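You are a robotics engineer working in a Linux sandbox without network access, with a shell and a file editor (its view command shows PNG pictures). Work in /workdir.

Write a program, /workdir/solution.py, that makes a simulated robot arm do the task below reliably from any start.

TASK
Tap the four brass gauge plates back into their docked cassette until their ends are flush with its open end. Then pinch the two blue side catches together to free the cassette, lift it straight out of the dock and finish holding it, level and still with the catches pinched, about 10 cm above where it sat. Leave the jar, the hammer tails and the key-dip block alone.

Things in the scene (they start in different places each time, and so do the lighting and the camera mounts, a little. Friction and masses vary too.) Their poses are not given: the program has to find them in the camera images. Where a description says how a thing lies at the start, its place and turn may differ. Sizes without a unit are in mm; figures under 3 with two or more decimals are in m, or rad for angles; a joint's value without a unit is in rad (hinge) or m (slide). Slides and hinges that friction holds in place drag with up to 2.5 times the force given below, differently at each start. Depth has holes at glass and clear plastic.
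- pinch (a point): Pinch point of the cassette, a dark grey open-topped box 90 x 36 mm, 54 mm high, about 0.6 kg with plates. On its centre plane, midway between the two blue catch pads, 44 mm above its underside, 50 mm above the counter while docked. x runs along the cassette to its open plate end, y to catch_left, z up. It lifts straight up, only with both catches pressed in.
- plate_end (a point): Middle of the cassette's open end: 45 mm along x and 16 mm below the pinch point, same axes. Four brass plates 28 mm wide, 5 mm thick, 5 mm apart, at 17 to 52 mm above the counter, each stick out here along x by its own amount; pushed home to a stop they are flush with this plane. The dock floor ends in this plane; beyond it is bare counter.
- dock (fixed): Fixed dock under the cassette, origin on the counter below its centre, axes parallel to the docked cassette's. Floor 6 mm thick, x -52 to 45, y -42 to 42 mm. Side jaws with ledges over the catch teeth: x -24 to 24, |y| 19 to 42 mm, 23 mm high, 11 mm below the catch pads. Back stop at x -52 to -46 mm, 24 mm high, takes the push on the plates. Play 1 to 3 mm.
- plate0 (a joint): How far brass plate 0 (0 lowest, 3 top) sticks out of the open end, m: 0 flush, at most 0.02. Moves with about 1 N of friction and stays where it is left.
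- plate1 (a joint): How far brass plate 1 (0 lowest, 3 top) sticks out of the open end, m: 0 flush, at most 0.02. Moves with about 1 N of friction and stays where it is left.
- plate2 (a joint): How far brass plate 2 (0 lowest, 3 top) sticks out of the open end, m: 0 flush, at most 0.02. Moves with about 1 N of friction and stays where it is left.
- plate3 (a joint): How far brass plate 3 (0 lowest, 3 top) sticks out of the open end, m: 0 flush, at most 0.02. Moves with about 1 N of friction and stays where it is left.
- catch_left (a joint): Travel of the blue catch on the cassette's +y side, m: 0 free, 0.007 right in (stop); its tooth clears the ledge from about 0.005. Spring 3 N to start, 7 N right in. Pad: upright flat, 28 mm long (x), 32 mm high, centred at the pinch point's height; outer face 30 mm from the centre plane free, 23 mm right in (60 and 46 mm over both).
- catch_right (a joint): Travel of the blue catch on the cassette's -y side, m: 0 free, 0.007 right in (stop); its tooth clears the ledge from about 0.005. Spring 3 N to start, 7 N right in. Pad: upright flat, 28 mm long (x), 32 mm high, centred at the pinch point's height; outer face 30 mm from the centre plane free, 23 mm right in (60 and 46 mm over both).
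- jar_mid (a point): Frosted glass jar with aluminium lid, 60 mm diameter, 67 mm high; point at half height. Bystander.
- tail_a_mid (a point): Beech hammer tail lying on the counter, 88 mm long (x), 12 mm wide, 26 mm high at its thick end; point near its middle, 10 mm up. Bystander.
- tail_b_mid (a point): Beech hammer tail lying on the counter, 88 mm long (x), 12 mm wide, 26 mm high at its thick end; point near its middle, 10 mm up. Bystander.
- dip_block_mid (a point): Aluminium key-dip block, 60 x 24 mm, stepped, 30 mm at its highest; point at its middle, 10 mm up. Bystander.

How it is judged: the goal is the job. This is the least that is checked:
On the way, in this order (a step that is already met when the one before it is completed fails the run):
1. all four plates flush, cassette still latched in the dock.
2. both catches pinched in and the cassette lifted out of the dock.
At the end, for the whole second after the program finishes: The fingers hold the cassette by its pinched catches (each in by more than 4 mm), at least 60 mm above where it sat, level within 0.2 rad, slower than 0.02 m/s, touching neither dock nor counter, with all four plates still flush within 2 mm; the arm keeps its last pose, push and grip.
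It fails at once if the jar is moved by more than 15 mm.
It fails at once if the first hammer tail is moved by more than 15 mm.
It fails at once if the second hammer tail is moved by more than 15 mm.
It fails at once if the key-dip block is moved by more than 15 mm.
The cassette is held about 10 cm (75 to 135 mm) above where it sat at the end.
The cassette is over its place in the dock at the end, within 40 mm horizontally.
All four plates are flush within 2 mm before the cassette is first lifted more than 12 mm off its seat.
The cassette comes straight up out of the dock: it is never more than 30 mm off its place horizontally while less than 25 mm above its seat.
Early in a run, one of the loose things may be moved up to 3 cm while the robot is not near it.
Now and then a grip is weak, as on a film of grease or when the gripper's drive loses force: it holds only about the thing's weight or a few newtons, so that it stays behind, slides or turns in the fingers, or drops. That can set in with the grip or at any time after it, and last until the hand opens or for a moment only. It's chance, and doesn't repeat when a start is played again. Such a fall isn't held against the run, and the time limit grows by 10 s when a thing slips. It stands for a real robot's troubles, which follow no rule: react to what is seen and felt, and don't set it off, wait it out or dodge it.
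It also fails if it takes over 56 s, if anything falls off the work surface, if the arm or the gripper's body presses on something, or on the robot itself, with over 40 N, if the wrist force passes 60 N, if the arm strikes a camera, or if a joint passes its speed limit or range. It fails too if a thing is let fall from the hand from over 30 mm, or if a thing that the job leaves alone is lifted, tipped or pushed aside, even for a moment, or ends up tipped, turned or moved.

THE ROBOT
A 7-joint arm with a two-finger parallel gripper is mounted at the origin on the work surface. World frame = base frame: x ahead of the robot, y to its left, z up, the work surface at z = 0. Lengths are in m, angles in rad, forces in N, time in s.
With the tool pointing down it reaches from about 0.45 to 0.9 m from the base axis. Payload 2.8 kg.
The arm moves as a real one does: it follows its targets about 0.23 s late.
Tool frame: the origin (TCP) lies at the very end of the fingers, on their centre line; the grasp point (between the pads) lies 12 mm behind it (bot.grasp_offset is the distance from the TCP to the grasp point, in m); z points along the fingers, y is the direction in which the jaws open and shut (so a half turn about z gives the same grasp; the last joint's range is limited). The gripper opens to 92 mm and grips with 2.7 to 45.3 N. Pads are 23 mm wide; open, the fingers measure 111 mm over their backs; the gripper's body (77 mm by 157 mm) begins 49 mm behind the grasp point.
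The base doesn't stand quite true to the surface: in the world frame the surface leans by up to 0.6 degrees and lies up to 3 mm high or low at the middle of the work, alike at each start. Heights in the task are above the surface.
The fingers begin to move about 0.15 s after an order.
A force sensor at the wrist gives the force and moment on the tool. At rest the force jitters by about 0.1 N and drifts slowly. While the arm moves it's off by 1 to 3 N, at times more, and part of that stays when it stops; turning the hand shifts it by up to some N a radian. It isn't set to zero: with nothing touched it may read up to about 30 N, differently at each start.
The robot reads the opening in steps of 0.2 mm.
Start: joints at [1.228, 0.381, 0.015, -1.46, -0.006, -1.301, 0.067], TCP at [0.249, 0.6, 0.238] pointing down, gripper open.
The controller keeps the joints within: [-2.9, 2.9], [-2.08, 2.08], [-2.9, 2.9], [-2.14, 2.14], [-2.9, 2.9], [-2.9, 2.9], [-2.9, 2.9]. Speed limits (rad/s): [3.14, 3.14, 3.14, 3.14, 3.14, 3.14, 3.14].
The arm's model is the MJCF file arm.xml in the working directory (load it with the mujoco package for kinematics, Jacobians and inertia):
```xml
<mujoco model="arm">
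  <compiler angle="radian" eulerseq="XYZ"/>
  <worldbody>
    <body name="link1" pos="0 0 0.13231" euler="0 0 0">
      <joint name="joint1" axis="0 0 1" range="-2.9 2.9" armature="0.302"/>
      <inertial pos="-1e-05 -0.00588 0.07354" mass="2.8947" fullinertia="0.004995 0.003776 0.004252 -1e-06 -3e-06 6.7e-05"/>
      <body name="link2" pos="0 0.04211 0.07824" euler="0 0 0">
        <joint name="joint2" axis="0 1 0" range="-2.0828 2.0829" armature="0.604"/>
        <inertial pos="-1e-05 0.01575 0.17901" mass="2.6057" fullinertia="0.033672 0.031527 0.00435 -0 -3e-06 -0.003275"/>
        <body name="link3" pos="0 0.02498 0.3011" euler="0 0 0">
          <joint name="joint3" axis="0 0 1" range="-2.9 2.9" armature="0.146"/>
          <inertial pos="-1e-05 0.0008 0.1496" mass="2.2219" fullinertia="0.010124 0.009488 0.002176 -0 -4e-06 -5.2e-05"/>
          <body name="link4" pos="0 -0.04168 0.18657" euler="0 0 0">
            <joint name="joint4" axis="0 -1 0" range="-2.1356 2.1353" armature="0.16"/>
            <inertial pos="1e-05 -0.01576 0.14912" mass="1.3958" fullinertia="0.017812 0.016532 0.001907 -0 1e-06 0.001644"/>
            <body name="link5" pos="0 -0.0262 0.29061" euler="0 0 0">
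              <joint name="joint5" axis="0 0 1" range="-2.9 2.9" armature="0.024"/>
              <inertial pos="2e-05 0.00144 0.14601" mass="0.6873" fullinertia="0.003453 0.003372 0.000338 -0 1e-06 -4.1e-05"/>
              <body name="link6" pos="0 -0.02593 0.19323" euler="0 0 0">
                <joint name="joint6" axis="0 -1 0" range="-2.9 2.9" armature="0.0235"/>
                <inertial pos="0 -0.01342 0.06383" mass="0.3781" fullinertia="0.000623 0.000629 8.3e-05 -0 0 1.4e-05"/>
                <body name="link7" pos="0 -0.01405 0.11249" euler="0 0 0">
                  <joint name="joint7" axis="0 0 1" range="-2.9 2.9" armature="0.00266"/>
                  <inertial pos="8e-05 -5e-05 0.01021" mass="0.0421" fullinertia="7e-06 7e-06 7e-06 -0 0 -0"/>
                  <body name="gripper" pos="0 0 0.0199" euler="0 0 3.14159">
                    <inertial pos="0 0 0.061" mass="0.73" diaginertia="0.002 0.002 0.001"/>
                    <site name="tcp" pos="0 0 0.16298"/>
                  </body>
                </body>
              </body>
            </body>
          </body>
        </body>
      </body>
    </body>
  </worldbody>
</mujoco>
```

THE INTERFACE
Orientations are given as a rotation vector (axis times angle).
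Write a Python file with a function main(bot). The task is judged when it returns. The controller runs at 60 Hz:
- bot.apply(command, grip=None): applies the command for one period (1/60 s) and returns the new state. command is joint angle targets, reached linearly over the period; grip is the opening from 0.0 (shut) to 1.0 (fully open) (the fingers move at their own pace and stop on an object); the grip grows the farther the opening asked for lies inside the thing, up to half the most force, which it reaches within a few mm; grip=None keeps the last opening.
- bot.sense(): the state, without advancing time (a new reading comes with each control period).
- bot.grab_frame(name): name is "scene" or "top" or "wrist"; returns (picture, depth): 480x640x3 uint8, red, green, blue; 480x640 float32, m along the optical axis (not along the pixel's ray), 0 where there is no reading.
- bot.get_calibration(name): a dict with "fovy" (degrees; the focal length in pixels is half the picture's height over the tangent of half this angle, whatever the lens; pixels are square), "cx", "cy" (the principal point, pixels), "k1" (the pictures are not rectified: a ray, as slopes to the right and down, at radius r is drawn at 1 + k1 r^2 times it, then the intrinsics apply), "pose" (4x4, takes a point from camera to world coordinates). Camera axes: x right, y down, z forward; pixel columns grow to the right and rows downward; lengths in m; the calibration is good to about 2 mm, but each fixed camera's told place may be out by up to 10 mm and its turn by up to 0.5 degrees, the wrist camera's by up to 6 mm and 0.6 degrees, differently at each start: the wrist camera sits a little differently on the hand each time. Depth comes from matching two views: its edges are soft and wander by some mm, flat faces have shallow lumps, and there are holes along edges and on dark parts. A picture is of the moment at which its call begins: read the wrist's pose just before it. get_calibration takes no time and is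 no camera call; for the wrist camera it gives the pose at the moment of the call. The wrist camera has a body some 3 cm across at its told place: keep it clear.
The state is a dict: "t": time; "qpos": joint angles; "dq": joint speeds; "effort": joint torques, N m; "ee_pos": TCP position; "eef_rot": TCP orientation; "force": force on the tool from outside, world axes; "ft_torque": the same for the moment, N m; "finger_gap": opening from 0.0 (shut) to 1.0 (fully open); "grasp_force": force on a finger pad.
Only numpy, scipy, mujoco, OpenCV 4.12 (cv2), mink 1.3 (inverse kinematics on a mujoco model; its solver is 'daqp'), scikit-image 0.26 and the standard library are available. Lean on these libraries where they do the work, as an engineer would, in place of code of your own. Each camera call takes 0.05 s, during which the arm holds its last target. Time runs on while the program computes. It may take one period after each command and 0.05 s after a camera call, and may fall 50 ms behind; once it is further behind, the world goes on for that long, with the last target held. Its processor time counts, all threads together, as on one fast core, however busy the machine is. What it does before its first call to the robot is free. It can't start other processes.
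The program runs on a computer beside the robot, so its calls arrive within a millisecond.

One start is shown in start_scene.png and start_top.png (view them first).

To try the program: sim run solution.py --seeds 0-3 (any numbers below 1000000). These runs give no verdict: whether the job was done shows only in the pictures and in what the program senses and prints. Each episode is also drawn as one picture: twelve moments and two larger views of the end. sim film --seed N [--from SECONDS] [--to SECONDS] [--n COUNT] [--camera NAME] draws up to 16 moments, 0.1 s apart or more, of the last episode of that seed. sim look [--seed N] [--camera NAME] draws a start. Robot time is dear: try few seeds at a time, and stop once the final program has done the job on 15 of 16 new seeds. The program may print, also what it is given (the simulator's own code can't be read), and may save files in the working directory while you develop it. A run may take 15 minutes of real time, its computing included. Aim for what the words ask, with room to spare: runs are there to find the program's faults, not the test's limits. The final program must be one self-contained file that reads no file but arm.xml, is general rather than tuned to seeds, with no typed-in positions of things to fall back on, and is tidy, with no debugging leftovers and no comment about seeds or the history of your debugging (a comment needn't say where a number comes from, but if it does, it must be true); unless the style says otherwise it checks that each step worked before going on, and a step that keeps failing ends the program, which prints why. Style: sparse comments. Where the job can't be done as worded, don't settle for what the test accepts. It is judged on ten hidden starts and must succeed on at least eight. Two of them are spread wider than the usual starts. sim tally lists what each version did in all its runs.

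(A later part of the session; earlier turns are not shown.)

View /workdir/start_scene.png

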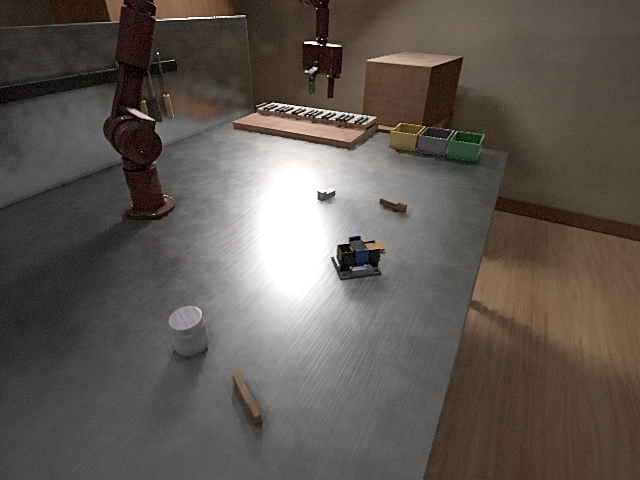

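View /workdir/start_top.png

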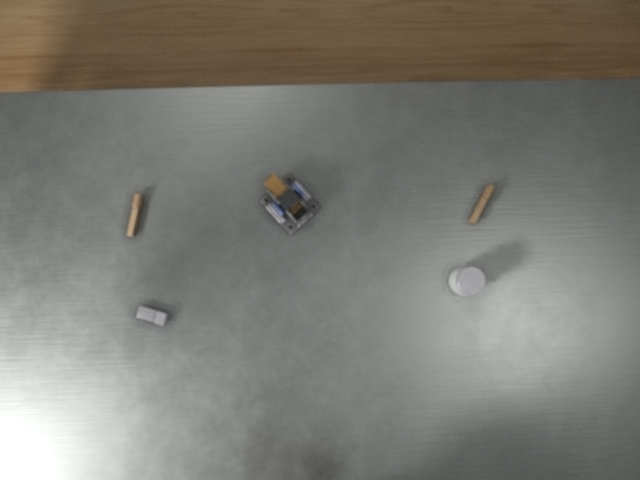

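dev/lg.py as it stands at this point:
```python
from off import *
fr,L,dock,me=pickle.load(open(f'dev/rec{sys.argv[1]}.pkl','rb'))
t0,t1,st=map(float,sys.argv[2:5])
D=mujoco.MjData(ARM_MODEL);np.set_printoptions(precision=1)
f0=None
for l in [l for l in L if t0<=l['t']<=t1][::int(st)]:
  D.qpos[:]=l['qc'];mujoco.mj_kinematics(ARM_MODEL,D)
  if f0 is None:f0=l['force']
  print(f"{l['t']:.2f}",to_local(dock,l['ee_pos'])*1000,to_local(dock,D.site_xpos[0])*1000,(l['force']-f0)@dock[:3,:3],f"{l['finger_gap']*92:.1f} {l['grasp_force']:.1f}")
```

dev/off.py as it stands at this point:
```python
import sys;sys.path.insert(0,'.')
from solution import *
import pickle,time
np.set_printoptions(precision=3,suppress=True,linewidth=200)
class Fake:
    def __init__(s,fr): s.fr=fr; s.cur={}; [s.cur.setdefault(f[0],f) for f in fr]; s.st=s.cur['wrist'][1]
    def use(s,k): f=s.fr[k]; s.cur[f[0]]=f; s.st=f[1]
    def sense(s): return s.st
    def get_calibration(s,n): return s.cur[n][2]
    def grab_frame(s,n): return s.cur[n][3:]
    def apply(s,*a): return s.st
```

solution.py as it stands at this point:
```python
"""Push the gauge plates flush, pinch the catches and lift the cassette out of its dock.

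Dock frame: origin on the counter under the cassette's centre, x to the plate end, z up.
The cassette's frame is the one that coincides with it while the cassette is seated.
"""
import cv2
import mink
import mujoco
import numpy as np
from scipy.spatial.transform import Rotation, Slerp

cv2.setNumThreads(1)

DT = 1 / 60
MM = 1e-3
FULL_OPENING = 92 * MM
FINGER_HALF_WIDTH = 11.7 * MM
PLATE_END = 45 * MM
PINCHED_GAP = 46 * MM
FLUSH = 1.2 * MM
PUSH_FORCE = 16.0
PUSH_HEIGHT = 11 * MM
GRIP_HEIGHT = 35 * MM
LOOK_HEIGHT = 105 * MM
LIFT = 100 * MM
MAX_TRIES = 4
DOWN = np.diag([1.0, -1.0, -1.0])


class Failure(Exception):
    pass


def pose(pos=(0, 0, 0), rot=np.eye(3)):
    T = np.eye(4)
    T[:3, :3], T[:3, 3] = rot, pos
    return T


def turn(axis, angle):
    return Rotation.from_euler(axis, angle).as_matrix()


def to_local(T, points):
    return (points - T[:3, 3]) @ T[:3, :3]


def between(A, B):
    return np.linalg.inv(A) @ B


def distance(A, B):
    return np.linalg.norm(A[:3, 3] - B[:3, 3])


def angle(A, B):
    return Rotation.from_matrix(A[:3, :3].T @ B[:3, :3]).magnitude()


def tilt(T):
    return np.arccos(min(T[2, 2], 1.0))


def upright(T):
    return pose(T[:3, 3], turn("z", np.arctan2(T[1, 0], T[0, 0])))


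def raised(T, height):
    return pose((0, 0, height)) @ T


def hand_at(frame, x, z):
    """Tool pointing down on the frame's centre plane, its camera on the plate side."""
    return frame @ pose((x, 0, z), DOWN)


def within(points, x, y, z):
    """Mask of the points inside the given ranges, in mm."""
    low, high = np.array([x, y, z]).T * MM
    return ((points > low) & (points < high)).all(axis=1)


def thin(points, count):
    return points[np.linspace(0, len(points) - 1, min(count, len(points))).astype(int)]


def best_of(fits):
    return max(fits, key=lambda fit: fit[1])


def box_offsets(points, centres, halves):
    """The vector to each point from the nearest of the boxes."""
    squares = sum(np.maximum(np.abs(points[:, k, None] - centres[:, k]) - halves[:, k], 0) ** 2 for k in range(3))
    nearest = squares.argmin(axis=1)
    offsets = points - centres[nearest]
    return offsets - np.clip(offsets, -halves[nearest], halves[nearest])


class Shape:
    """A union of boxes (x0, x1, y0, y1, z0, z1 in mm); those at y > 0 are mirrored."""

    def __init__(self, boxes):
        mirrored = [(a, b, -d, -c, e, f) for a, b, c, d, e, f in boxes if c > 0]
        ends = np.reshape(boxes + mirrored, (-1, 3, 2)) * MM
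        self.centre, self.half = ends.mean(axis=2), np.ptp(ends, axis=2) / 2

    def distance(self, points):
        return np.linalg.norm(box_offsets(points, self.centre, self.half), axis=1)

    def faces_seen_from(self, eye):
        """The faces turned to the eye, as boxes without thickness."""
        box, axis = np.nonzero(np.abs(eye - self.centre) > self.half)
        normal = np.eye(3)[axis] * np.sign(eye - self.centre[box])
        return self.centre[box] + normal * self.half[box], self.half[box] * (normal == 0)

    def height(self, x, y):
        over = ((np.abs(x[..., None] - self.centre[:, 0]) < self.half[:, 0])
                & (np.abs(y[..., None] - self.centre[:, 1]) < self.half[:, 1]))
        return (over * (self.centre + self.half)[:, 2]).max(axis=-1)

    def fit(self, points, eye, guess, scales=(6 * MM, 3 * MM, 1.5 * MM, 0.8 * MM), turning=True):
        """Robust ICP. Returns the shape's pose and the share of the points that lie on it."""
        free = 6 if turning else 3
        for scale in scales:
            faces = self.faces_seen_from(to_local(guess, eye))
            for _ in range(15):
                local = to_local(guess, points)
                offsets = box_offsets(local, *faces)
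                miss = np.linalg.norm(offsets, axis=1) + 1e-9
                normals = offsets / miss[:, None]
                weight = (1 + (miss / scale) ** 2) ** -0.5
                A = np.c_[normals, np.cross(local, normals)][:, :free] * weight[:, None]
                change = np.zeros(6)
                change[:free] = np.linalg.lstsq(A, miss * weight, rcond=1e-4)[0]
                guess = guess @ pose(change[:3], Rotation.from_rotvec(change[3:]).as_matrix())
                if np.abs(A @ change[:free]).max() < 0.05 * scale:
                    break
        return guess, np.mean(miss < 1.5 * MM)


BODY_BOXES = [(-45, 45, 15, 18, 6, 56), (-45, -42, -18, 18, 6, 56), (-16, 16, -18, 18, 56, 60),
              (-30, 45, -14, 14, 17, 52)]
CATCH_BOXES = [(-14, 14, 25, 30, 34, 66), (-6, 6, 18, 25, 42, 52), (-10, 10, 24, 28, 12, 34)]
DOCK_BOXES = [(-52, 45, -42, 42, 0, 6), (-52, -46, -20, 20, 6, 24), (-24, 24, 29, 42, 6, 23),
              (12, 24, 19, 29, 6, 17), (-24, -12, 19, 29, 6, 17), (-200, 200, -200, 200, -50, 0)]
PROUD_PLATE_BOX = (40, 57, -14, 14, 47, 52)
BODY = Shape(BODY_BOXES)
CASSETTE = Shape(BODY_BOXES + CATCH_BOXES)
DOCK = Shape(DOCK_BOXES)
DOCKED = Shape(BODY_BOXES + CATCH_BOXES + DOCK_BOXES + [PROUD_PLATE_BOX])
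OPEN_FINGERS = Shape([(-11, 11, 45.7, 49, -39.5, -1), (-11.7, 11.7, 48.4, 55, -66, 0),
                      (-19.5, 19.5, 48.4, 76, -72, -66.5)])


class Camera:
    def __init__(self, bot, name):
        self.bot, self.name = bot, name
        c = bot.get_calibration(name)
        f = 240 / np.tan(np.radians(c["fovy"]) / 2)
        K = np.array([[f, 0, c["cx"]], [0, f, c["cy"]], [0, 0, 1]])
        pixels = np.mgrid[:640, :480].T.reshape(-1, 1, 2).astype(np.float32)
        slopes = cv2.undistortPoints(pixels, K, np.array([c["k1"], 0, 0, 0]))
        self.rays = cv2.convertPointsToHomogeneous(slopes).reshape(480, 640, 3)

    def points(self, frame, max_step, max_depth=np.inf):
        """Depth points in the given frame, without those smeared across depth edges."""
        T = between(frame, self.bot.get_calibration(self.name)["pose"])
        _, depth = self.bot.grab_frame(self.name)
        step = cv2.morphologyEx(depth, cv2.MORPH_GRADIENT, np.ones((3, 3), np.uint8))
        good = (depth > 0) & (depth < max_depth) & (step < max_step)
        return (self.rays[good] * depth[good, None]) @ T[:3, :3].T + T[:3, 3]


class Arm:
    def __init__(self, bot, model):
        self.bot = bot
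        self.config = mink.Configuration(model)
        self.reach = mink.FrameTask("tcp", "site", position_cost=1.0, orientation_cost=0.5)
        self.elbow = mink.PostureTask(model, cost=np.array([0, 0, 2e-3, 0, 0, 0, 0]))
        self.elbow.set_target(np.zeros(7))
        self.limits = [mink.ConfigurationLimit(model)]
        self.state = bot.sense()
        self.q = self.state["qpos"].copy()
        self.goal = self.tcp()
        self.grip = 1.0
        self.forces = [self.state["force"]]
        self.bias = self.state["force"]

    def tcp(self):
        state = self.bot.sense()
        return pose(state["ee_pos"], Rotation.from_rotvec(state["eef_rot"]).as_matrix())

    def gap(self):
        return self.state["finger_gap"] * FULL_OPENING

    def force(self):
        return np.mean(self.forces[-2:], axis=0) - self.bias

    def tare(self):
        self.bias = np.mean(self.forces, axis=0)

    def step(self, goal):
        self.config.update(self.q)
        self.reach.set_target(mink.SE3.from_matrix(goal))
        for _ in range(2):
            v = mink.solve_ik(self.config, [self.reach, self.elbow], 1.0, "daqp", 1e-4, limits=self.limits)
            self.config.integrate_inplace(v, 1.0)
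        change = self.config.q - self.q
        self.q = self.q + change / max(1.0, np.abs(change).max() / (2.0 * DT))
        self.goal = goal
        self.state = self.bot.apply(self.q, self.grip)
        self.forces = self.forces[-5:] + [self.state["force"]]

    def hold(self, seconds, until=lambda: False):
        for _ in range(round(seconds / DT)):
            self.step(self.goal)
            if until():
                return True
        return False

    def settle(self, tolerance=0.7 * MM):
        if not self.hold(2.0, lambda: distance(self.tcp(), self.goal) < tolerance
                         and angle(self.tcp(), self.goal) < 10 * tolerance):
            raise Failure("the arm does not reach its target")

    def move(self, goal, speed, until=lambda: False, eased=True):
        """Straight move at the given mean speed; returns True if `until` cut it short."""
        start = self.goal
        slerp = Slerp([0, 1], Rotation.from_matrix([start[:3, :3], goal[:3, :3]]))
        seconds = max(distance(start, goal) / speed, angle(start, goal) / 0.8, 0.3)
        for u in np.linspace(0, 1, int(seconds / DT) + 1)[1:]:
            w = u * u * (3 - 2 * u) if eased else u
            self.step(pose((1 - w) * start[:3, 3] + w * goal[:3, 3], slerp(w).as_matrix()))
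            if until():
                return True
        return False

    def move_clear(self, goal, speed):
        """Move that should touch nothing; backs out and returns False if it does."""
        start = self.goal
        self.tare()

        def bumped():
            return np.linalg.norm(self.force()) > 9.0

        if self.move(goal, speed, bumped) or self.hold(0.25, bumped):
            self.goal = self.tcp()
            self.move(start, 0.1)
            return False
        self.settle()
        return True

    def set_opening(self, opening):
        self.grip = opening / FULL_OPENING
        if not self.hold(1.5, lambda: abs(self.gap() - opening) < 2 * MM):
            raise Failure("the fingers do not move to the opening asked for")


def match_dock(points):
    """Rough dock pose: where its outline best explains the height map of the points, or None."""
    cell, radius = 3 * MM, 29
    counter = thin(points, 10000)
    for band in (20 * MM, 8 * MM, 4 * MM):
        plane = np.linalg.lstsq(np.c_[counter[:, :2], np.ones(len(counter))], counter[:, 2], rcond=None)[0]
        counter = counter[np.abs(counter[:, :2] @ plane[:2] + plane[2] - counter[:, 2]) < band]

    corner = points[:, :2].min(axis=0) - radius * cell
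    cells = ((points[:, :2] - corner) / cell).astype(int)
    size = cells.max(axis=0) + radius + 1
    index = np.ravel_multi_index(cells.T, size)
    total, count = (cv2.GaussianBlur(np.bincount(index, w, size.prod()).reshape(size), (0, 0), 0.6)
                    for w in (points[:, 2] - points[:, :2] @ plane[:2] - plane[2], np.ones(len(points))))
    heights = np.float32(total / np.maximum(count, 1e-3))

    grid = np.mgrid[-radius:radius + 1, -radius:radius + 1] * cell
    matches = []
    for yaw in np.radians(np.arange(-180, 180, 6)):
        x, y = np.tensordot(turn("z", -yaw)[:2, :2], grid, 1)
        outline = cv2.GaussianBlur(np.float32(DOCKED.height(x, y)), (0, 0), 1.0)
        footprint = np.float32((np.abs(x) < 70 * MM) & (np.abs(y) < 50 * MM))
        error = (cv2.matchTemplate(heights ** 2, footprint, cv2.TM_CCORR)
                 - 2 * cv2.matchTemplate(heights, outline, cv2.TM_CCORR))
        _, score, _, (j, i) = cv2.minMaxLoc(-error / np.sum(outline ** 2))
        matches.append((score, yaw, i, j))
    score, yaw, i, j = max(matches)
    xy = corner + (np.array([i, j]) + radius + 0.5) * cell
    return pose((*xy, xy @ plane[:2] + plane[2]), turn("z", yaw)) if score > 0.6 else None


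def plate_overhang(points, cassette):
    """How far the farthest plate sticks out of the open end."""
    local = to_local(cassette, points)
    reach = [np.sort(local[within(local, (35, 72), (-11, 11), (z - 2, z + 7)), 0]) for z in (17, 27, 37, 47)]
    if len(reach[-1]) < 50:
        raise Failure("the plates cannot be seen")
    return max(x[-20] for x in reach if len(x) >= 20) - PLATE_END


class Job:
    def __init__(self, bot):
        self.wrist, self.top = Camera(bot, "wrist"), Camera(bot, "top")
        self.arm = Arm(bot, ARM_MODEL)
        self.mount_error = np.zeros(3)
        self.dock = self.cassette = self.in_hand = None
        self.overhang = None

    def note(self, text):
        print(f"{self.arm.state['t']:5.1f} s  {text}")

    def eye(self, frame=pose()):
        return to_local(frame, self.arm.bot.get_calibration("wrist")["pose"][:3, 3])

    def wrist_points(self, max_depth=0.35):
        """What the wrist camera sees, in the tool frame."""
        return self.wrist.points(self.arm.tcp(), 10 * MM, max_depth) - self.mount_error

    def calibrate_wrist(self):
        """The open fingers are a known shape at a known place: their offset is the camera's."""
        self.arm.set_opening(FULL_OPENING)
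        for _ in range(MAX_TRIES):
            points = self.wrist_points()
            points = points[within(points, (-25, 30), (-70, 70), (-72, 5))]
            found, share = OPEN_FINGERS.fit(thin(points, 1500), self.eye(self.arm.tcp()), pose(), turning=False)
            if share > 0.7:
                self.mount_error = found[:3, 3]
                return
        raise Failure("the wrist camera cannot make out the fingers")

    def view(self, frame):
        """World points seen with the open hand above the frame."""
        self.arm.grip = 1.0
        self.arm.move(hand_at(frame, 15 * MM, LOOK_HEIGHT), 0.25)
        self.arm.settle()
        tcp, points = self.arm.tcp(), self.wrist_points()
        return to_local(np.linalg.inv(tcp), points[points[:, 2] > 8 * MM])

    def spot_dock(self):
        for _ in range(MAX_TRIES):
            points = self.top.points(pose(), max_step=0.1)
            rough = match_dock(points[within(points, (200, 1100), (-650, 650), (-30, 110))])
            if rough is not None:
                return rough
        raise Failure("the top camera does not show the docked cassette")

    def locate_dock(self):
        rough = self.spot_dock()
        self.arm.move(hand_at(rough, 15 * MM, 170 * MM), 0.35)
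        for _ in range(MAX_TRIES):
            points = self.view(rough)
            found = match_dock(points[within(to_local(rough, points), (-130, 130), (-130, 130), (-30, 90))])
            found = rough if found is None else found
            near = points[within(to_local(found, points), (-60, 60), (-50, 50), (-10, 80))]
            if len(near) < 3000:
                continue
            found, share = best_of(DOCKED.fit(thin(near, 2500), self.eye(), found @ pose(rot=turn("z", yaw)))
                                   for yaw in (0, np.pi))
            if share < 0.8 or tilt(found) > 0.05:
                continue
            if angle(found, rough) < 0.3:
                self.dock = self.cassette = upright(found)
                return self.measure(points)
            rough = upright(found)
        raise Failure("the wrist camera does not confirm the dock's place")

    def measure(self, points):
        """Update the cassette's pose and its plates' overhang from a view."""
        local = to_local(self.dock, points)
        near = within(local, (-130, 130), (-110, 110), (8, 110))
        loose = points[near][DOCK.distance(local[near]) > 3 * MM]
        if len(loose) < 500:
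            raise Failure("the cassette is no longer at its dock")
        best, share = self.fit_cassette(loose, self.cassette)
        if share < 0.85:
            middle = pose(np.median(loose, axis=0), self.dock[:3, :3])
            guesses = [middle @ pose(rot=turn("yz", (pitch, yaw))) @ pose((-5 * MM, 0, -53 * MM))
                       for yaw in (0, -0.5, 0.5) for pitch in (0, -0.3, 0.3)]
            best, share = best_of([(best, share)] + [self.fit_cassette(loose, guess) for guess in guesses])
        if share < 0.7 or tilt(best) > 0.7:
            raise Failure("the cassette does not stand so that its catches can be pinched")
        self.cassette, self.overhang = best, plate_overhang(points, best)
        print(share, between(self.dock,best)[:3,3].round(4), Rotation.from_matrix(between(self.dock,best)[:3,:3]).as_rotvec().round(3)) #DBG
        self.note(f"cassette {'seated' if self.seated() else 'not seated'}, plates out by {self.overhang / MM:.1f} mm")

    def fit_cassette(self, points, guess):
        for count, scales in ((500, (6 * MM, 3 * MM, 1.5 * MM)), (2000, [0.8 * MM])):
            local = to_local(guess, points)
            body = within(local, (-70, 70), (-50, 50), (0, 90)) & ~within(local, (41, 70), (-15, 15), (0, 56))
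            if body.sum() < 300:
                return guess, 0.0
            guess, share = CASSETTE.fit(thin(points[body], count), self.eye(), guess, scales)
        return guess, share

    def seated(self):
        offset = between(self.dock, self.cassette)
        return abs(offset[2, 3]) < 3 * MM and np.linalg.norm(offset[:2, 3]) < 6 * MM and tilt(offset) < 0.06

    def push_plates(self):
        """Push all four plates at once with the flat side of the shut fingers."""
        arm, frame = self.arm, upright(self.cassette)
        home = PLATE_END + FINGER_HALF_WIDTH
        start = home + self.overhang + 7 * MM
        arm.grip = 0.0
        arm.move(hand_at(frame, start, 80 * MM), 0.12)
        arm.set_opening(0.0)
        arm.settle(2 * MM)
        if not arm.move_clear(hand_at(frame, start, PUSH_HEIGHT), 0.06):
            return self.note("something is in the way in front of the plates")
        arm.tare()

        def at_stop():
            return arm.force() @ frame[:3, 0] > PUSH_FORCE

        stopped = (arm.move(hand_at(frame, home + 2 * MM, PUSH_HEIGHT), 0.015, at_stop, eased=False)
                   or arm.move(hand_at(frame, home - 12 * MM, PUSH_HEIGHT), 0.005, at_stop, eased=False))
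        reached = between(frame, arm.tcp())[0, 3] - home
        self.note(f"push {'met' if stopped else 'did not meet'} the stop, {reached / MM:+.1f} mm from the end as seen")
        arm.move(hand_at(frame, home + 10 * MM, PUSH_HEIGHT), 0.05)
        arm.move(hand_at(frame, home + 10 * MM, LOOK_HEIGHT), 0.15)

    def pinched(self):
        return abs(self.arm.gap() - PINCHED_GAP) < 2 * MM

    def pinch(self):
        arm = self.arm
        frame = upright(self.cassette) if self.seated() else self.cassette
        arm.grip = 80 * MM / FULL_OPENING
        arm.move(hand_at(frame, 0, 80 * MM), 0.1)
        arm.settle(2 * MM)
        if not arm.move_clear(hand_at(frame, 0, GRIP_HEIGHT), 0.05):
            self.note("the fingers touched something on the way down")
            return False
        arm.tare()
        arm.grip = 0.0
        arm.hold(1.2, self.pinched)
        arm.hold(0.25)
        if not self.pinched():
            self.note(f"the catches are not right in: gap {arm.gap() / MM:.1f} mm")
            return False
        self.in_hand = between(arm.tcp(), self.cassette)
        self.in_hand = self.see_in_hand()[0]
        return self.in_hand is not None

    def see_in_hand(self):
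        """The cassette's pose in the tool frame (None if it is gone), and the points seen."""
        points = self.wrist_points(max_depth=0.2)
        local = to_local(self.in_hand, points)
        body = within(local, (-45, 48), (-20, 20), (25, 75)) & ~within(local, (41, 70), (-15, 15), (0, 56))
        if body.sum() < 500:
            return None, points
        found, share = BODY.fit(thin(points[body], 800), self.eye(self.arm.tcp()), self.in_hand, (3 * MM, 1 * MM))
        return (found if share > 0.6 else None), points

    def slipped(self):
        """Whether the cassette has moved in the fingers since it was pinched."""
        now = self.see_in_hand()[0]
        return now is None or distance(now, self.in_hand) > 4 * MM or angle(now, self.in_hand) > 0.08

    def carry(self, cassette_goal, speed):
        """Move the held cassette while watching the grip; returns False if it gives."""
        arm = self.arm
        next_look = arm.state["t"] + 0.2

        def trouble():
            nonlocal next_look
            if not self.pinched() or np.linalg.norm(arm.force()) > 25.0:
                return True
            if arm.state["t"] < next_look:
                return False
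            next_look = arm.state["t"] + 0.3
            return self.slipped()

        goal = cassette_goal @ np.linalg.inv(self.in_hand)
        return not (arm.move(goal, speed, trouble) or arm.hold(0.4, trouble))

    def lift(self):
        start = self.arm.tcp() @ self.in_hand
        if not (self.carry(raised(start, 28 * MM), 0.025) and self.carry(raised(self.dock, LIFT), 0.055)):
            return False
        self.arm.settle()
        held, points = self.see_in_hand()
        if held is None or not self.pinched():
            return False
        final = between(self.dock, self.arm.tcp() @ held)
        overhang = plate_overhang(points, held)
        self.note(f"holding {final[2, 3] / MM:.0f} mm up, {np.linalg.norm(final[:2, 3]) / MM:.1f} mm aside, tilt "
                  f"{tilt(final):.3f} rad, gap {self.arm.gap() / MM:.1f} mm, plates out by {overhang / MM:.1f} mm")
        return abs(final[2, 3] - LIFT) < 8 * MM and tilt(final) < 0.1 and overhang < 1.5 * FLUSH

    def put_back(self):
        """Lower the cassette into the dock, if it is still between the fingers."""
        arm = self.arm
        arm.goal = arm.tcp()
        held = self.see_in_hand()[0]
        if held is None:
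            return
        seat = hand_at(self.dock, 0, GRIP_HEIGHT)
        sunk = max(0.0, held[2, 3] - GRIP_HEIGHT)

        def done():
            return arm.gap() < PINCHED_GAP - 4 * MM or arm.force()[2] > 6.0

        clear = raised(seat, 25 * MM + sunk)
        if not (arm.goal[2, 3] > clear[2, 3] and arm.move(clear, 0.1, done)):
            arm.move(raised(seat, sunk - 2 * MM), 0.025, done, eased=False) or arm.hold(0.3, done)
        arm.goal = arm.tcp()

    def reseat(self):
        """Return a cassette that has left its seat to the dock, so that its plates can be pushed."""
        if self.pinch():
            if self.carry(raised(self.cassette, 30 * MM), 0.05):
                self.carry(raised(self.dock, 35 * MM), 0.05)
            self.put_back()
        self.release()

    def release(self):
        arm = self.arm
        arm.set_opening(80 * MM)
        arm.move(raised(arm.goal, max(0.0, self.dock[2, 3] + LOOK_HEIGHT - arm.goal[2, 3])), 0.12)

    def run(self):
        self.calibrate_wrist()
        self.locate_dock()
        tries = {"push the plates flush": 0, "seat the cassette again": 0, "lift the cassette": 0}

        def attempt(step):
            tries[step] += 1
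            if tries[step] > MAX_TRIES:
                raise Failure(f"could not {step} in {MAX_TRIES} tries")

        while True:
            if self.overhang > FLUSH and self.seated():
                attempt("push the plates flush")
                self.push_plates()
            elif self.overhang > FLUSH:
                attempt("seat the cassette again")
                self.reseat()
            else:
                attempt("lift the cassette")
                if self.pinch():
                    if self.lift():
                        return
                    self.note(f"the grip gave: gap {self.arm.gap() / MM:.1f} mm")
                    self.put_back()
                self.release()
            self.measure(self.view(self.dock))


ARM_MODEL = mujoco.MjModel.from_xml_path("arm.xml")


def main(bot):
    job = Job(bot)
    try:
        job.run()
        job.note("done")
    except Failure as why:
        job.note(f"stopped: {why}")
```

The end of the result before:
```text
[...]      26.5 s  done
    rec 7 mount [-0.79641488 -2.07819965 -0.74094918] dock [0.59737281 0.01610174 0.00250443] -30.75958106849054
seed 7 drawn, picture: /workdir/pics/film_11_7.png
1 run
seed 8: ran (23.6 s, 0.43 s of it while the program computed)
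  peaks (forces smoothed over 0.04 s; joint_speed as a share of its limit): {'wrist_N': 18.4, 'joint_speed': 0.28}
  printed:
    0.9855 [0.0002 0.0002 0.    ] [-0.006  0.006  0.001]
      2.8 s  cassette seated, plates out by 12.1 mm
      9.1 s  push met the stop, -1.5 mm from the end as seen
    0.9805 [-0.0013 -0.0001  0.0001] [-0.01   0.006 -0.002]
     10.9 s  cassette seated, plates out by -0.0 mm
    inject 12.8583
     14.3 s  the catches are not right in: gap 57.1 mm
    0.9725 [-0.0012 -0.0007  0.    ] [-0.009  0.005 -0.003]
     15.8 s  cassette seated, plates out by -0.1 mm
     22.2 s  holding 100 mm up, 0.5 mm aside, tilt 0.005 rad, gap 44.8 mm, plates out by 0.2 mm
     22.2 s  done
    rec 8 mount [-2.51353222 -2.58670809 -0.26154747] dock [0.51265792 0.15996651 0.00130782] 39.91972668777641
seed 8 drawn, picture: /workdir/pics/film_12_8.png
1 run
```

```bash
cd /workdir; sim film --seed 6 --from 16.8 --to 23 --n 12 --camera wrist; python dev/lg.py 7 16.2 19 6; rm dev/rec6.pkl; touch dev/rec6.pkl;  python dev/lg.py 5 12.5 16 8
```

View /workdir/pics/film_10_6.png

```text
picture: /workdir/pics/part_0_6.png
16.21 [-1.3 -0.7 63.7] [-1.2  0.3 67.9] [0. 0. 0.] 44.8 22.6
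16.36 [-0.9 -0.3 66.2] [-1.1  0.3 73.1] [ 0.2 -0.3 -0.1] 44.8 22.6
16.46 [-1.  -0.2 69. ] [-1.   0.3 79.6] [ 0.1 -0.   0.2] 44.8 22.6
16.61 [-0.9 -0.  76.3] [-1.   0.3 87.1] [0.4 0.1 0.1] 48.0 6.4
16.76 [-0.4  0.3 83.3] [-0.7 -0.  74.1] [0.1 0.  1.3] 56.8 4.0
16.86 [ 0.3  1.  82.6] [-0.3 -0.  66.1] [ 0.2 -0.7  0.9] 57.1 3.9
16.96 [ 1.7  2.4 77.8] [-0.  -0.  60.6] [-0.3  0.6  7.2] 45.1 20.6
17.06 [ 1.4  2.6 70.2] [-0.  -0.  58.3] [ 0.3  0.5 -0. ] 44.8 22.6
17.16 [-0.6  1.3 64.3] [-0.  -0.  55.8] [ 0.5 -0.7  1.4] 44.8 22.6
17.26 [-0.7  0.9 60.1] [-0.  -0.  53.3] [ 0.5 -0.1  0.7] 44.8 22.6
17.36 [-0.4  0.7 57. ] [-0.  -0.  50.7] [ 0.2 -0.   0.8] 44.8 22.6
17.46 [-0.3  0.5 54.1] [-0.  -0.  48.2] [ 0.3 -0.4 -0.2] 44.8 22.6
17.56 [-0.2  0.3 51.4] [-0.  -0.  45.7] [0.1 0.2 0.3] 44.8 22.6
17.66 [-0.1  0.2 48.7] [-0.  -0.  43.1] [ 0.3 -0.2  0.3] 44.8 22.6
17.76 [-0.1  0.2 46.1] [-0.  -0.  40.6] [0.  0.2 0.3] 44.8 22.6
17.86 [-0.1  0.2 43.6] [-0.  -0.  38.1] [-0.2 -0.2  0.1] 44.8 22.6
17.96 [-0.1  0.2 41. ] [-0.  -0.  35.5] [0.6 0.1 0.7] 44.8 22.6
18.06 [-0.1  0.2 38.5] [-0.  -0.  33.4] [ 0.3 -0.1  0.9] 44.8 22.6
18.16 [-0.1  0.2 36.1] [-0.  -0.  33.4] [-1.  -0.3  2.7] 45.1 22.6
18.26 [ 0.6  0.5 35.8] [-0.  -0.  33.4] [-1.  -0.4  6.9] 45.1 22.7
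18.36 [ 0.9  0.7 35.7] [ 0.9  0.7 35.7] [-1.5 -0.8  9.2] 45.1 22.7
18.46 [ 1.   0.8 35.7] [ 0.9  0.7 35.7] [-1.3 -1.   9.8] 45.1 22.7
18.56 [ 1.   0.8 35.5] [ 0.9  0.7 35.7] [-0.3 -0.8  6.8] 53.9 4.6
18.66 [ 1.3  0.7 35.5] [ 0.9  0.7 35.7] [ 0.1 -0.3  6.4] 74.6 0.0
18.76 [ 1.4  0.6 35.5] [ 0.9  0.7 37.3] [ 0.1 -0.3  6.6] 79.3 0.0
18.86 [ 1.2  0.3 35.5] [ 0.9  0.7 47.7] [ 0.4 -0.   6.9] 79.9 0.0
18.96 [ 0.4 -0.3 37.4] [ 0.9  0.7 64.3] [ 0.2 -0.3  5.7] 79.9 0.0
12.50 [-1.1 -0.  75.8] [-1.2 -0.1 64.8] [0. 0. 0.] 79.9 0.0
12.63 [-1.2  0.1 69.1] [-1.2 -0.1 54.9] [ 0.2 -0.5 -0.1] 79.9 0.0
12.77 [-1.3  0.2 60.4] [-1.2 -0.1 45.5] [0.1 0.3 0.3] 79.9 0.0
12.90 [-1.4  0.3 51.2] [-1.2 -0.1 38.2] [-0.1 -0.  -1. ] 79.9 0.0
13.03 [-1.4  0.3 43.2] [-1.2 -0.1 34.9] [-0.4 -0.4 -0.4] 79.9 0.0
13.17 [-1.5  0.3 38.1] [-1.2 -0.1 34.9] [-0.3  0.1 -0.8] 79.9 0.0
13.30 [-1.4  0.4 36. ] [-1.2 -0.1 34.9] [ 0.1 -0.1 -0.4] 79.9 0.0
13.43 [-1.4  0.4 35.3] [-1.2 -0.1 34.9] [ 0.1 -0.3 -0.3] 79.9 0.0
13.57 [-1.4  0.4 35.1] [-1.2 -0.1 34.9] [-0.1 -0.2 -0.3] 79.9 0.0
13.70 [-1.3  0.3 35. ] [-1.2 -0.1 34.9] [-0.1 -0.5  0.5] 60.2 1.7
13.83 [-1.1  0.4 35.2] [-1.2 -0.1 34.9] [-0.1  0.6  2.7] 45.1 22.7
13.97 [-1.1  0.5 35.2] [-1.2 -0.1 34.9] [0.1 0.2 5.4] 45.1 22.6
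14.15 [-1.1  0.4 35.2] [-1.2 -0.1 35.5] [0.  0.  5.1] 45.1 22.6
14.33 [-1.1  0.5 35.2] [-1.2 -0.  38.1] [0.1 0.1 5.1] 45.1 22.6
14.47 [-1.1  0.4 35.3] [-1.2  0.  42.1] [0.2 0.  0.6] 45.1 22.6
14.65 [-1.4 -0.7 37.8] [-1.2  0.1 46.8] [ 5.   1.3 -7.7] 45.1 22.6
14.78 [-1.4 -0.7 42.5] [-1.2  0.2 51.9] [ 4.6  0.3 -7.7] 45.1 22.6
14.97 [-1.4 -1.1 49.3] [-1.1  0.3 56.6] [ 3.3 -0.  -6.9] 45.1 22.6
15.10 [-1.5 -0.9 53.5] [-1.1  0.4 60.4] [ 2.9  0.1 -7.3] 45.1 22.6
15.28 [-3.8 -1.  57.9] [-1.1  0.4 62.8] [-0.3 -0.4 -7. ] 45.1 22.6
15.42 [-1.8  0.2 60.8] [-1.1  0.5 63.2] [ 0.1 -0.  -6.8] 45.1 22.6
15.60 [-1.2  0.5 62.6] [-1.1  0.5 63.2] [-0.   0.1 -7. ] 45.1 22.6
15.73 [-1.9 -0.1 62.9] [-1.1  0.5 63.2] [-0.1 -0.2 -6.9] 45.1 22.6
15.92 [-1.9 -0.2 63. ] [-1.1  0.4 63.5] [-0.4 -0.1 -6.7] 45.1 22.6
```

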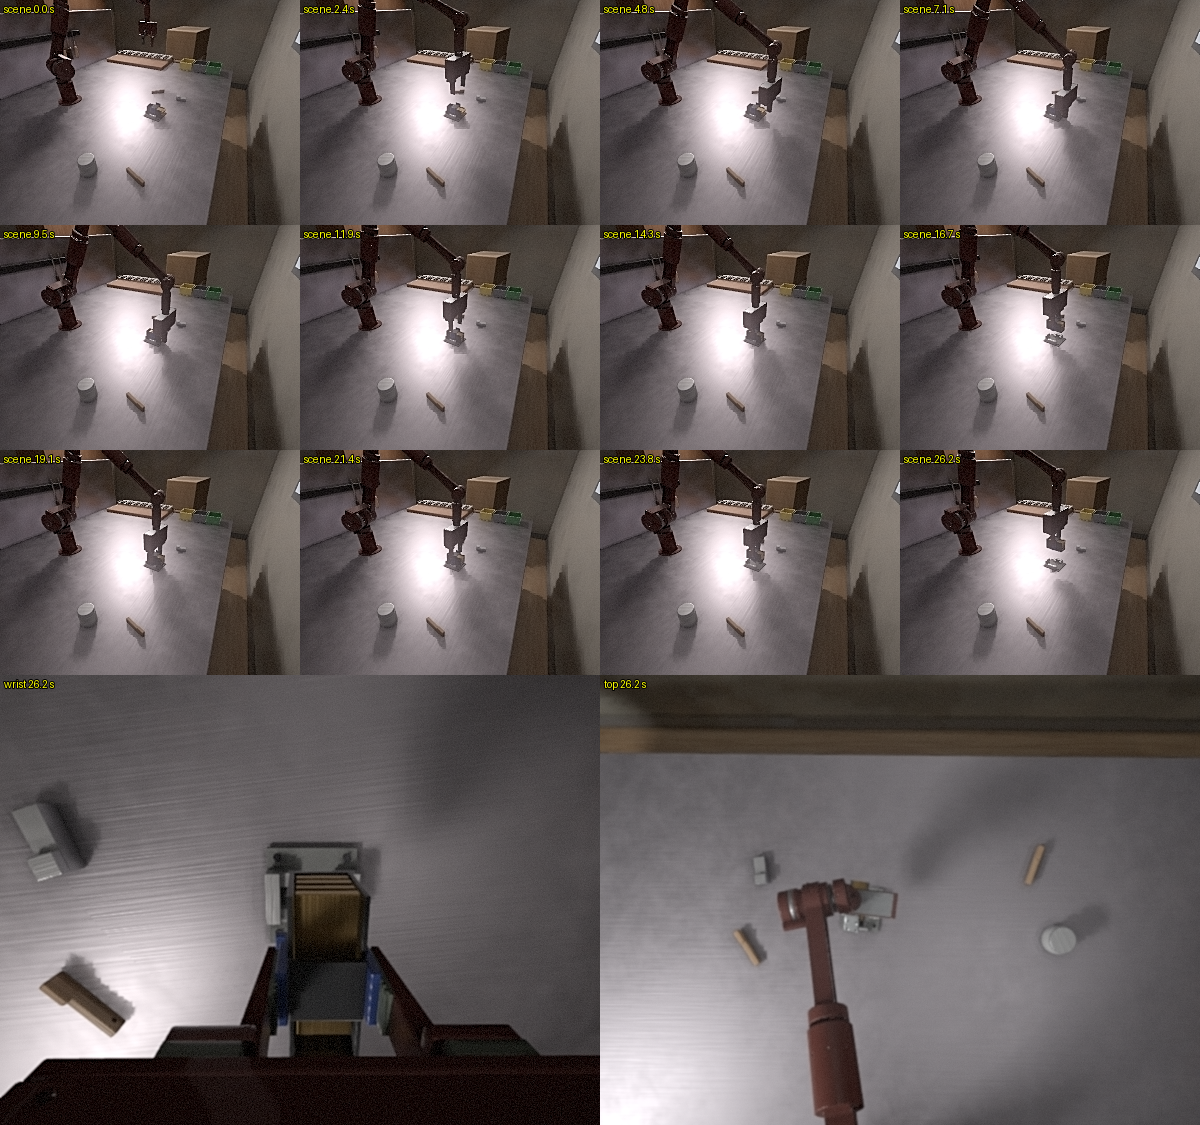

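```bash
cd /workdir; python - <<'E'
s=open('solution.py').read()
s=s.replace('''        start = self.arm.tcp() @ self.in_hand
''','''        start = self.dock if self.seated() else self.arm.tcp() @ self.in_hand
''')
open('solution.py','w').write(s)
s=open('dev/wrap.txt').read()
s=s.replace("s.fr.append((n,st,c,im,d));return im,d","\n        if st['grasp_force']<1: s.fr.append((n,st,c,im,d))\n        return im,d")
open('dev/wrap.txt','w').write(s)
E
sed -i 's/return 0.62/return 0.72/' dev/hook.txt
mk(){ (cat solution.py dev/wrap.txt; echo "Z=$2;GAP=$3;MOM=$4"; cat dev/hook.txt) > dev/$1.py; }
mk fa 0.125 .52 18; mk fb 0.07 .52 18
sim run dev/fa.py --seeds 9-10; sim run dev/fb.py --seeds 11
```

```text
seed 9: ran (21.33 s, 0.6 s of it while the program computed)
  peaks (forces smoothed over 0.04 s; joint_speed as a share of its limit): {'wrist_N': 18.58, 'joint_speed': 0.35}
  printed:
    0.9785 [0.0001 0.0001 0.    ] [-0.008 -0.006 -0.001]
      3.6 s  cassette seated, plates out by 16.4 mm
     10.0 s  push met the stop, -2.8 mm from the end as seen
    0.9755 [-0.0014  0.0001  0.    ] [-0.011 -0.009 -0.008]
     11.8 s  cassette seated, plates out by 0.3 mm
    inject 17.5583
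     17.8 s  the grip gave: gap 50.6 mm
     19.7 s  stopped: the cassette does not stand so that its catches can be pinched
    rec 9 mount [-1.14779202  2.01998161 -1.03775404] dock [ 0.50541209 -0.15208001  0.00352455] -12.07934496776368
seed 10: ran (28.98 s, 0.48 s of it while the program computed)
  peaks (forces smoothed over 0.04 s; joint_speed as a share of its limit): {'wrist_N': 19.37, 'joint_speed': 0.35}
  printed:
    0.9865 [ 0.0001 -0.0001 -0.0001] [-0.001 -0.007  0.   ]
      3.8 s  cassette seated, plates out by 13.1 mm
     10.2 s  push met the stop, -1.9 mm from the end as seen
    0.973 [-0.0014 -0.0003 -0.0001] [ 0.001 -0.007 -0.002]
     12.0 s  cassette seated, plates out by -0.0 mm
    inject 17.75
     17.9 s  the grip gave: gap 48.2 mm
    0.9745 [ 0.0764 -0.0164 -0.0022] [0.011 0.074 0.511]
     19.9 s  cassette not seated, plates out by -0.8 mm
     27.6 s  holding 100 mm up, 0.3 mm aside, tilt 0.009 rad, gap 45.1 mm, plates out by 0.6 mm
     27.6 s  done
    rec 10 mount [-4.49534276 -4.01126558  1.85230069] dock [ 0.52837803 -0.148648    0.00259426] -48.445421476885464
seed 9 drawn, picture: /workdir/pics/film_14_9.png
seed 10 drawn, picture: /workdir/pics/film_14_10.png
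2 run
seed 11: ran (27.38 s, 0.35 s of it while the program computed)
  peaks (forces smoothed over 0.04 s; joint_speed as a share of its limit): {'wrist_N': 19.9, 'joint_speed': 0.35}
  printed:
    0.977 [ 0.0003 -0.0001 -0.0001] [-0.018 -0.006 -0.001]
      3.4 s  cassette seated, plates out by 15.5 mm
      9.9 s  push met the stop, -2.0 mm from the end as seen
    0.9825 [-0.0013 -0.0002 -0.    ] [-0.018 -0.003 -0.001]
     12.3 s  cassette seated, plates out by -0.1 mm
    inject 17.0667
     17.3 s  the grip gave: gap 50.6 mm
    0.9625 [ 0.0011 -0.0041  0.0064] [-0.295 -0.005 -0.005]
     19.1 s  cassette not seated, plates out by 0.1 mm
     26.0 s  holding 100 mm up, 0.9 mm aside, tilt 0.005 rad, gap 45.1 mm, plates out by 0.4 mm
     26.0 s  done
    rec 11 mount [-5.70724587  1.04817059  1.35133588] dock [ 0.48528419 -0.08554569  0.00272658] -32.26296241617639
seed 11 drawn, picture: /workdir/pics/film_15_11.png
1 run
```

```bash
cd /workdir; sim film --seed 9 --from 17.6 --to 19.2 --n 12 --camera wrist;python dev/lg.py 9 17.4 19.5 5; python dev/lg.py 10 17.6 19 5
```

View /workdir/pics/film_14_9.png

```text
picture: /workdir/pics/part_1_9.png
17.41 [  0.9   0.4 114. ] [  0.8   0.3 125.4] [0. 0. 0.] 45.1 22.6
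17.49 [  1.    0.4 118.8] [  0.8   0.3 129.8] [-0.5  0.3 -0.1] 45.1 22.6
17.57 [  0.8   0.4 122.9] [  0.8   0.3 133. ] [-0.3  0.2 -0.6] 45.1 22.6
17.71 [  0.8   0.4 129. ] [  0.8   0.3 134.8] [-0.3  0.3 -0.5] 45.1 22.6
17.84 [  0.9   0.3 133.5] [  0.9   0.4 130.3] [-0.4  0.3  5.1] 63.1 0.0
17.93 [  2.3   0.3 135.2] [  0.8   0.4 125.5] [-0.6  0.5  5.1] 65.7 0.0
18.01 [  4.1   0.3 135. ] [  0.7   0.3 116.7] [-0.   0.4  6.2] 66.2 0.0
18.09 [  4.    0.2 130.5] [  0.6   0.3 105.4] [-0.4  0.7  5.4] 66.2 0.0
18.18 [  3.1   0.1 122.2] [ 0.4  0.2 92.9] [-1.7  0.9  5.6] 57.5 0.0
18.26 [  2.2  -0.1 111.7] [ 0.3  0.1 80.7] [-0.6  0.3  6.9] 38.2 0.0
18.34 [  0.8  -0.2 101. ] [  2.2  -0.1 111.7] [-0.8  0.3  3.7] 17.1 0.0
18.43 [ -1.1  -0.3 100.8] [  2.2  -0.1 111.7] [-0.3  0.1  5.3] 5.6 0.0
18.51 [ -1.2  -0.3 103.3] [  2.2  -0.1 111.7] [-0.8  0.6  5.3] 20.4 0.0
18.59 [  0.5  -0.3 106.5] [  2.2  -0.1 111.7] [-0.1  1.2  5.5] 40.9 0.0
18.68 [  2.1  -0.3 108.8] [  2.2  -0.1 111.7] [-0.3  0.5  5.3] 62.2 0.0
18.76 [  2.1  -0.3 110. ] [  2.2  -0.1 111.7] [-0.4  0.6  5.3] 76.6 0.0
18.84 [  2.2  -0.3 110.7] [  2.2  -0.1 111.7] [-0.3  1.   5.7] 79.5 0.0
18.93 [  2.2  -0.3 111.1] [  2.2  -0.1 111.7] [-0.5  0.8  5.6] 79.9 0.0
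19.01 [  2.2  -0.3 111.4] [  2.2  -0.1 111.7] [-0.5  0.6  5.4] 79.9 0.0
19.09 [  2.2  -0.3 111.5] [  2.2  -0.1 111.7] [-0.3  0.4  5.4] 79.9 0.0
19.18 [  2.2  -0.1 111.6] [  4.6  -0.1 110.4] [-0.5  0.3  5.4] 79.9 0.0
19.26 [  2.7   0.1 112. ] [  9.7  -0.  107.8] [-0.2  0.4  4.9] 81.0 0.0
19.34 [  3.7   0.4 111.9] [ 14.1  -0.  105.5] [0.  0.9 5.7] 89.7 0.0
19.43 [  7.3   0.8 110.1] [ 15.  -0. 105.] [-0.6  0.9  5.7] 91.7 0.0
17.60 [  0.4   0.  114.3] [  0.1   0.3 125.7] [0. 0. 0.] 45.1 22.6
17.68 [  0.5   0.1 119.1] [  0.1   0.3 130.1] [-0.7 -0.2  0.5] 45.1 22.6
17.77 [  0.4  -0.  123.3] [  0.1   0.3 133.3] [-0.6  0.3  0.4] 45.1 22.6
17.90 [  0.4   0.  129.4] [  0.1   0.3 135.1] [0.2 0.3 0.8] 45.1 22.6
18.03 [  0.4  -0.2 133.8] [  0.4   0.  129.5] [-0.2  0.5  6.4] 63.1 0.0
18.12 [  1.1   0.3 135. ] [  0.4   0.  123.9] [-0.6  0.1  5.4] 65.7 0.0
18.20 [  2.5   1.4 134.6] [  0.3   0.  114.5] [0.5 0.2 6.9] 66.2 0.0
18.28 [  3.5   2.2 129.3] [  0.2   0.  102.9] [0.  0.6 7.4] 66.2 0.0
18.37 [  2.5   1.4 120.4] [ 0.2  0.  90.5] [-0.5  0.2  6.6] 57.5 0.0
18.45 [  1.7   0.8 109.5] [ 0.1  0.  78.6] [-0.8 -0.6  6.8] 38.2 0.0
18.53 [ 0.8  0.2 98.8] [  1.7   0.8 109.5] [0.  0.3 3.8] 17.1 0.0
18.62 [-0.7 -1.1 98.6] [  1.7   0.8 109.5] [-0.6  0.4  5.8] 5.6 0.0
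18.70 [ -0.8  -1.2 101. ] [  1.7   0.8 109.5] [-0.3  0.4  5.4] 20.4 0.0
18.78 [  0.4  -0.3 104.3] [  1.7   0.8 109.5] [-0.6 -0.   5.9] 40.9 0.0
18.87 [  1.8   0.7 106.5] [  1.7   0.8 109.5] [-0.4  0.8  6. ] 62.2 0.0
18.95 [  1.8   0.7 107.8] [  1.7   0.8 109.5] [-0.4  0.1  6.2] 76.6 0.0
```

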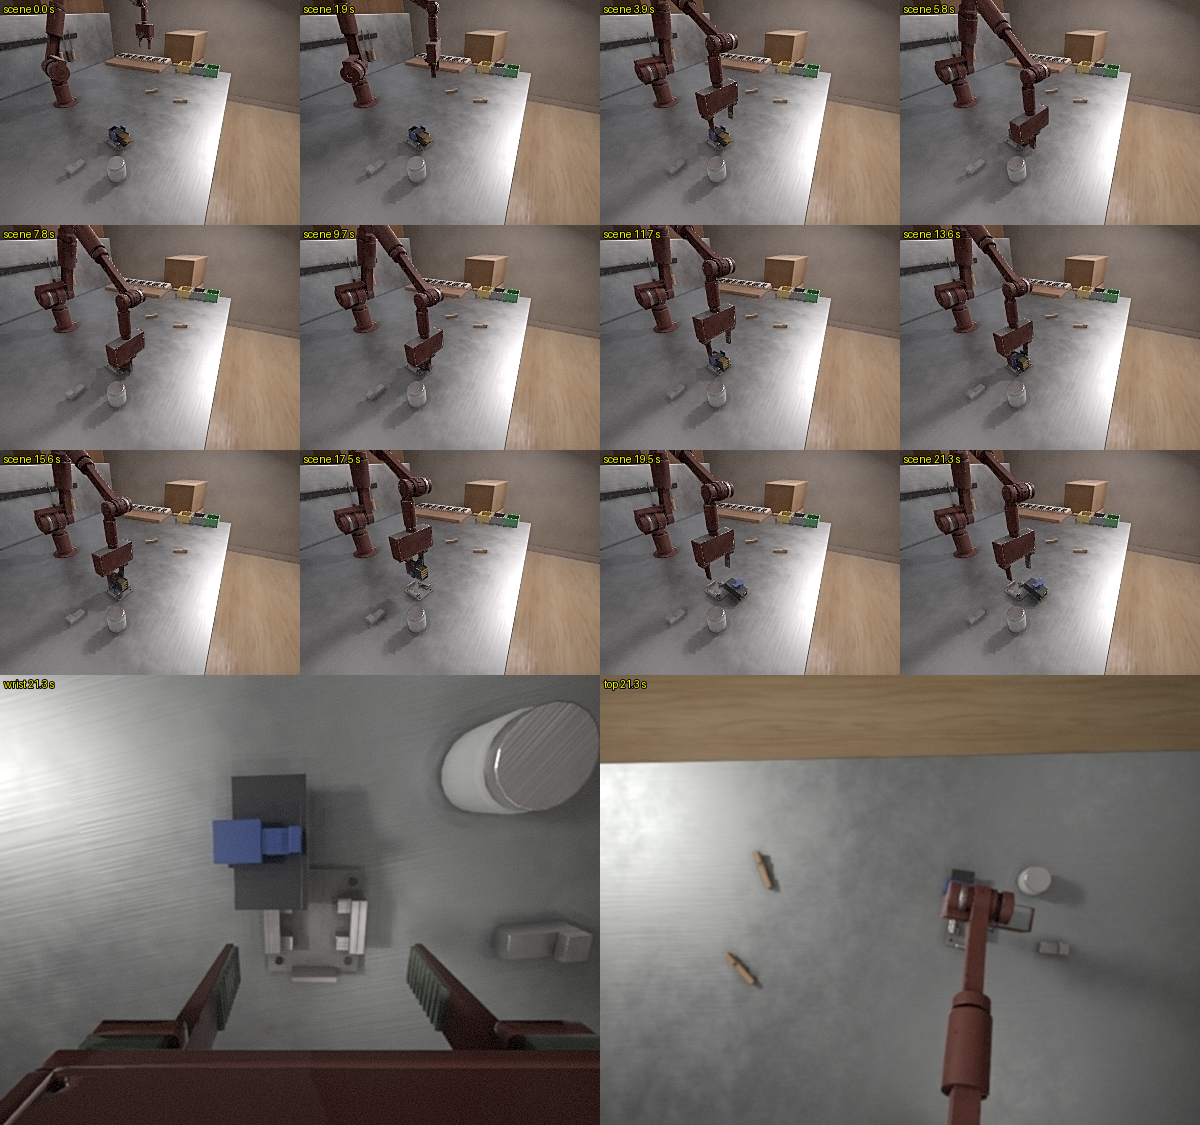

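```bash
cd /workdir; cat > dev/t4.py <<'E'
from off import *
fr,L,dock,me=pickle.load(open('dev/rec3.pkl','rb'))
Q=np.array([l['qc'] for l in L]);print(Q.min(0),Q.max(0))
D=mujoco.MjData(ARM_MODEL)
class K:
  def __init__(s): s.apply(np.array([1.228, 0.381, 0.015, -1.46, -0.006, -1.301, 0.067]))
  def apply(s,q,g=None):
    D.qpos[:]=q;mujoco.mj_kinematics(ARM_MODEL,D)
    s.st=dict(t=0,qpos=q.copy(),ee_pos=D.site_xpos[0].copy(),eef_rot=Rotation.from_matrix(D.site_xmat[0].reshape(3,3)).as_rotvec(),force=np.zeros(3),finger_gap=1);return s.st
  def sense(s): return s.st
for x,y,yaw in [(.43,0,0),(.41,0,0),(.39,0,.7),(.37,0,0),(.35,0,-.7),(.4,-.25,-1.2),(.4,.25,1.2),(.75,-.25,1.2),(.75,.25,-1.2),(.8,0,0),(.55,0,2.5),(.55,0,-2.5)]:
  a=Arm(K(),ARM_MODEL);F=pose((x,y,0),turn('z',yaw));o=[]
  for p in [(.015,.17),(.015,.105),(.085,.011),(.055,.011),(0,.08),(0,.035),(0,.135)]:
    a.move(hand_at(F,*p),.3);a.hold(.3);o.append(f'{distance(a.tcp(),a.goal)*1000:.1f}/{angle(a.tcp(),a.goal):.3f}')
    if p[1]==.035:q=a.q
  print(x,y,yaw,*o,q)
E
python dev/t4.py
```

```text
[ 0.014 -0.021 -0.367 -2.136 -0.006 -1.301 -0.06 ] [ 1.229  0.384  0.017 -1.46   0.143 -0.719  0.239]
0.43 0 0 0.0/0.000 0.0/0.000 0.0/0.000 0.0/0.000 0.0/0.000 0.0/0.000 0.0/0.000 [ 0.404  0.279 -0.339 -2.136  0.135 -0.747 -0.022]
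0.41 0 0 0.0/0.000 0.0/0.000 0.0/0.000 0.0/0.000 0.0/0.000 0.0/0.000 0.0/0.000 [ 0.674  0.337 -0.63  -2.136  0.29  -0.751 -0.143]
0.39 0 0.7 0.0/0.000 0.0/0.000 0.0/0.000 0.0/0.000 0.1/0.000 0.1/0.000 0.0/0.000 [ 0.938  0.47  -0.942 -2.136  0.541 -0.792 -1.047]
0.37 0 0 0.0/0.000 0.1/0.000 0.0/0.000 0.0/0.000 0.1/0.000 0.1/0.000 0.1/0.000 [ 1.12   0.844 -1.302 -2.136  1.007 -1.02  -0.75 ]
0.35 0 -0.7 0.1/0.000 0.1/0.000 0.0/0.000 0.1/0.000 0.3/0.000 10.3/0.011 0.0/0.000 [ 1.067  1.38  -1.601 -2.136  1.383 -1.5   -0.364]
0.4 -0.25 -1.2 0.0/0.000 0.0/0.000 0.0/0.000 0.0/0.000 0.0/0.000 0.0/0.000 0.0/0.000 [-0.473  0.28   0.001 -2.096 -0.    -0.765  0.728]
0.4 0.25 1.2 0.0/0.000 0.0/0.000 0.0/0.000 0.0/0.000 0.0/0.000 0.0/0.000 0.0/0.000 [ 0.647  0.28  -0.002 -2.096  0.001 -0.765 -0.556]
0.75 -0.25 1.2 0.0/0.000 0.0/0.000 0.0/0.000 0.0/0.000 0.0/0.000 0.0/0.000 0.0/0.000 [-0.27   0.817 -0.001 -1.212  0.001 -1.113 -1.47 ]
0.75 0.25 -1.2 0.0/0.000 0.0/0.000 0.0/0.000 0.0/0.000 0.0/0.000 0.0/0.000 0.0/0.000 [ 0.373  0.817 -0.    -1.212  0.    -1.113  1.573]
0.8 0 0 0.0/0.000 0.0/0.000 0.0/0.000 0.0/0.000 0.0/0.000 0.0/0.000 0.0/0.000 [ 0.053  0.836 -0.004 -1.177  0.003 -1.128  0.049]
0.55 0 2.5 0.0/0.000 0.0/0.000 0.0/0.000 0.0/0.000 0.0/0.000 0.0/0.000 0.0/0.000 [ 0.074  0.407  0.    -1.909 -0.    -0.826 -2.426]
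0.55 0 -2.5 0.0/0.000 0.0/0.000 52.8/0.062 35.5/0.042 0.0/0.000 0.0/0.000 0.0/0.000 [-1.116  0.783  1.588 -2.133 -0.861 -1.194 -2.9  ]
```

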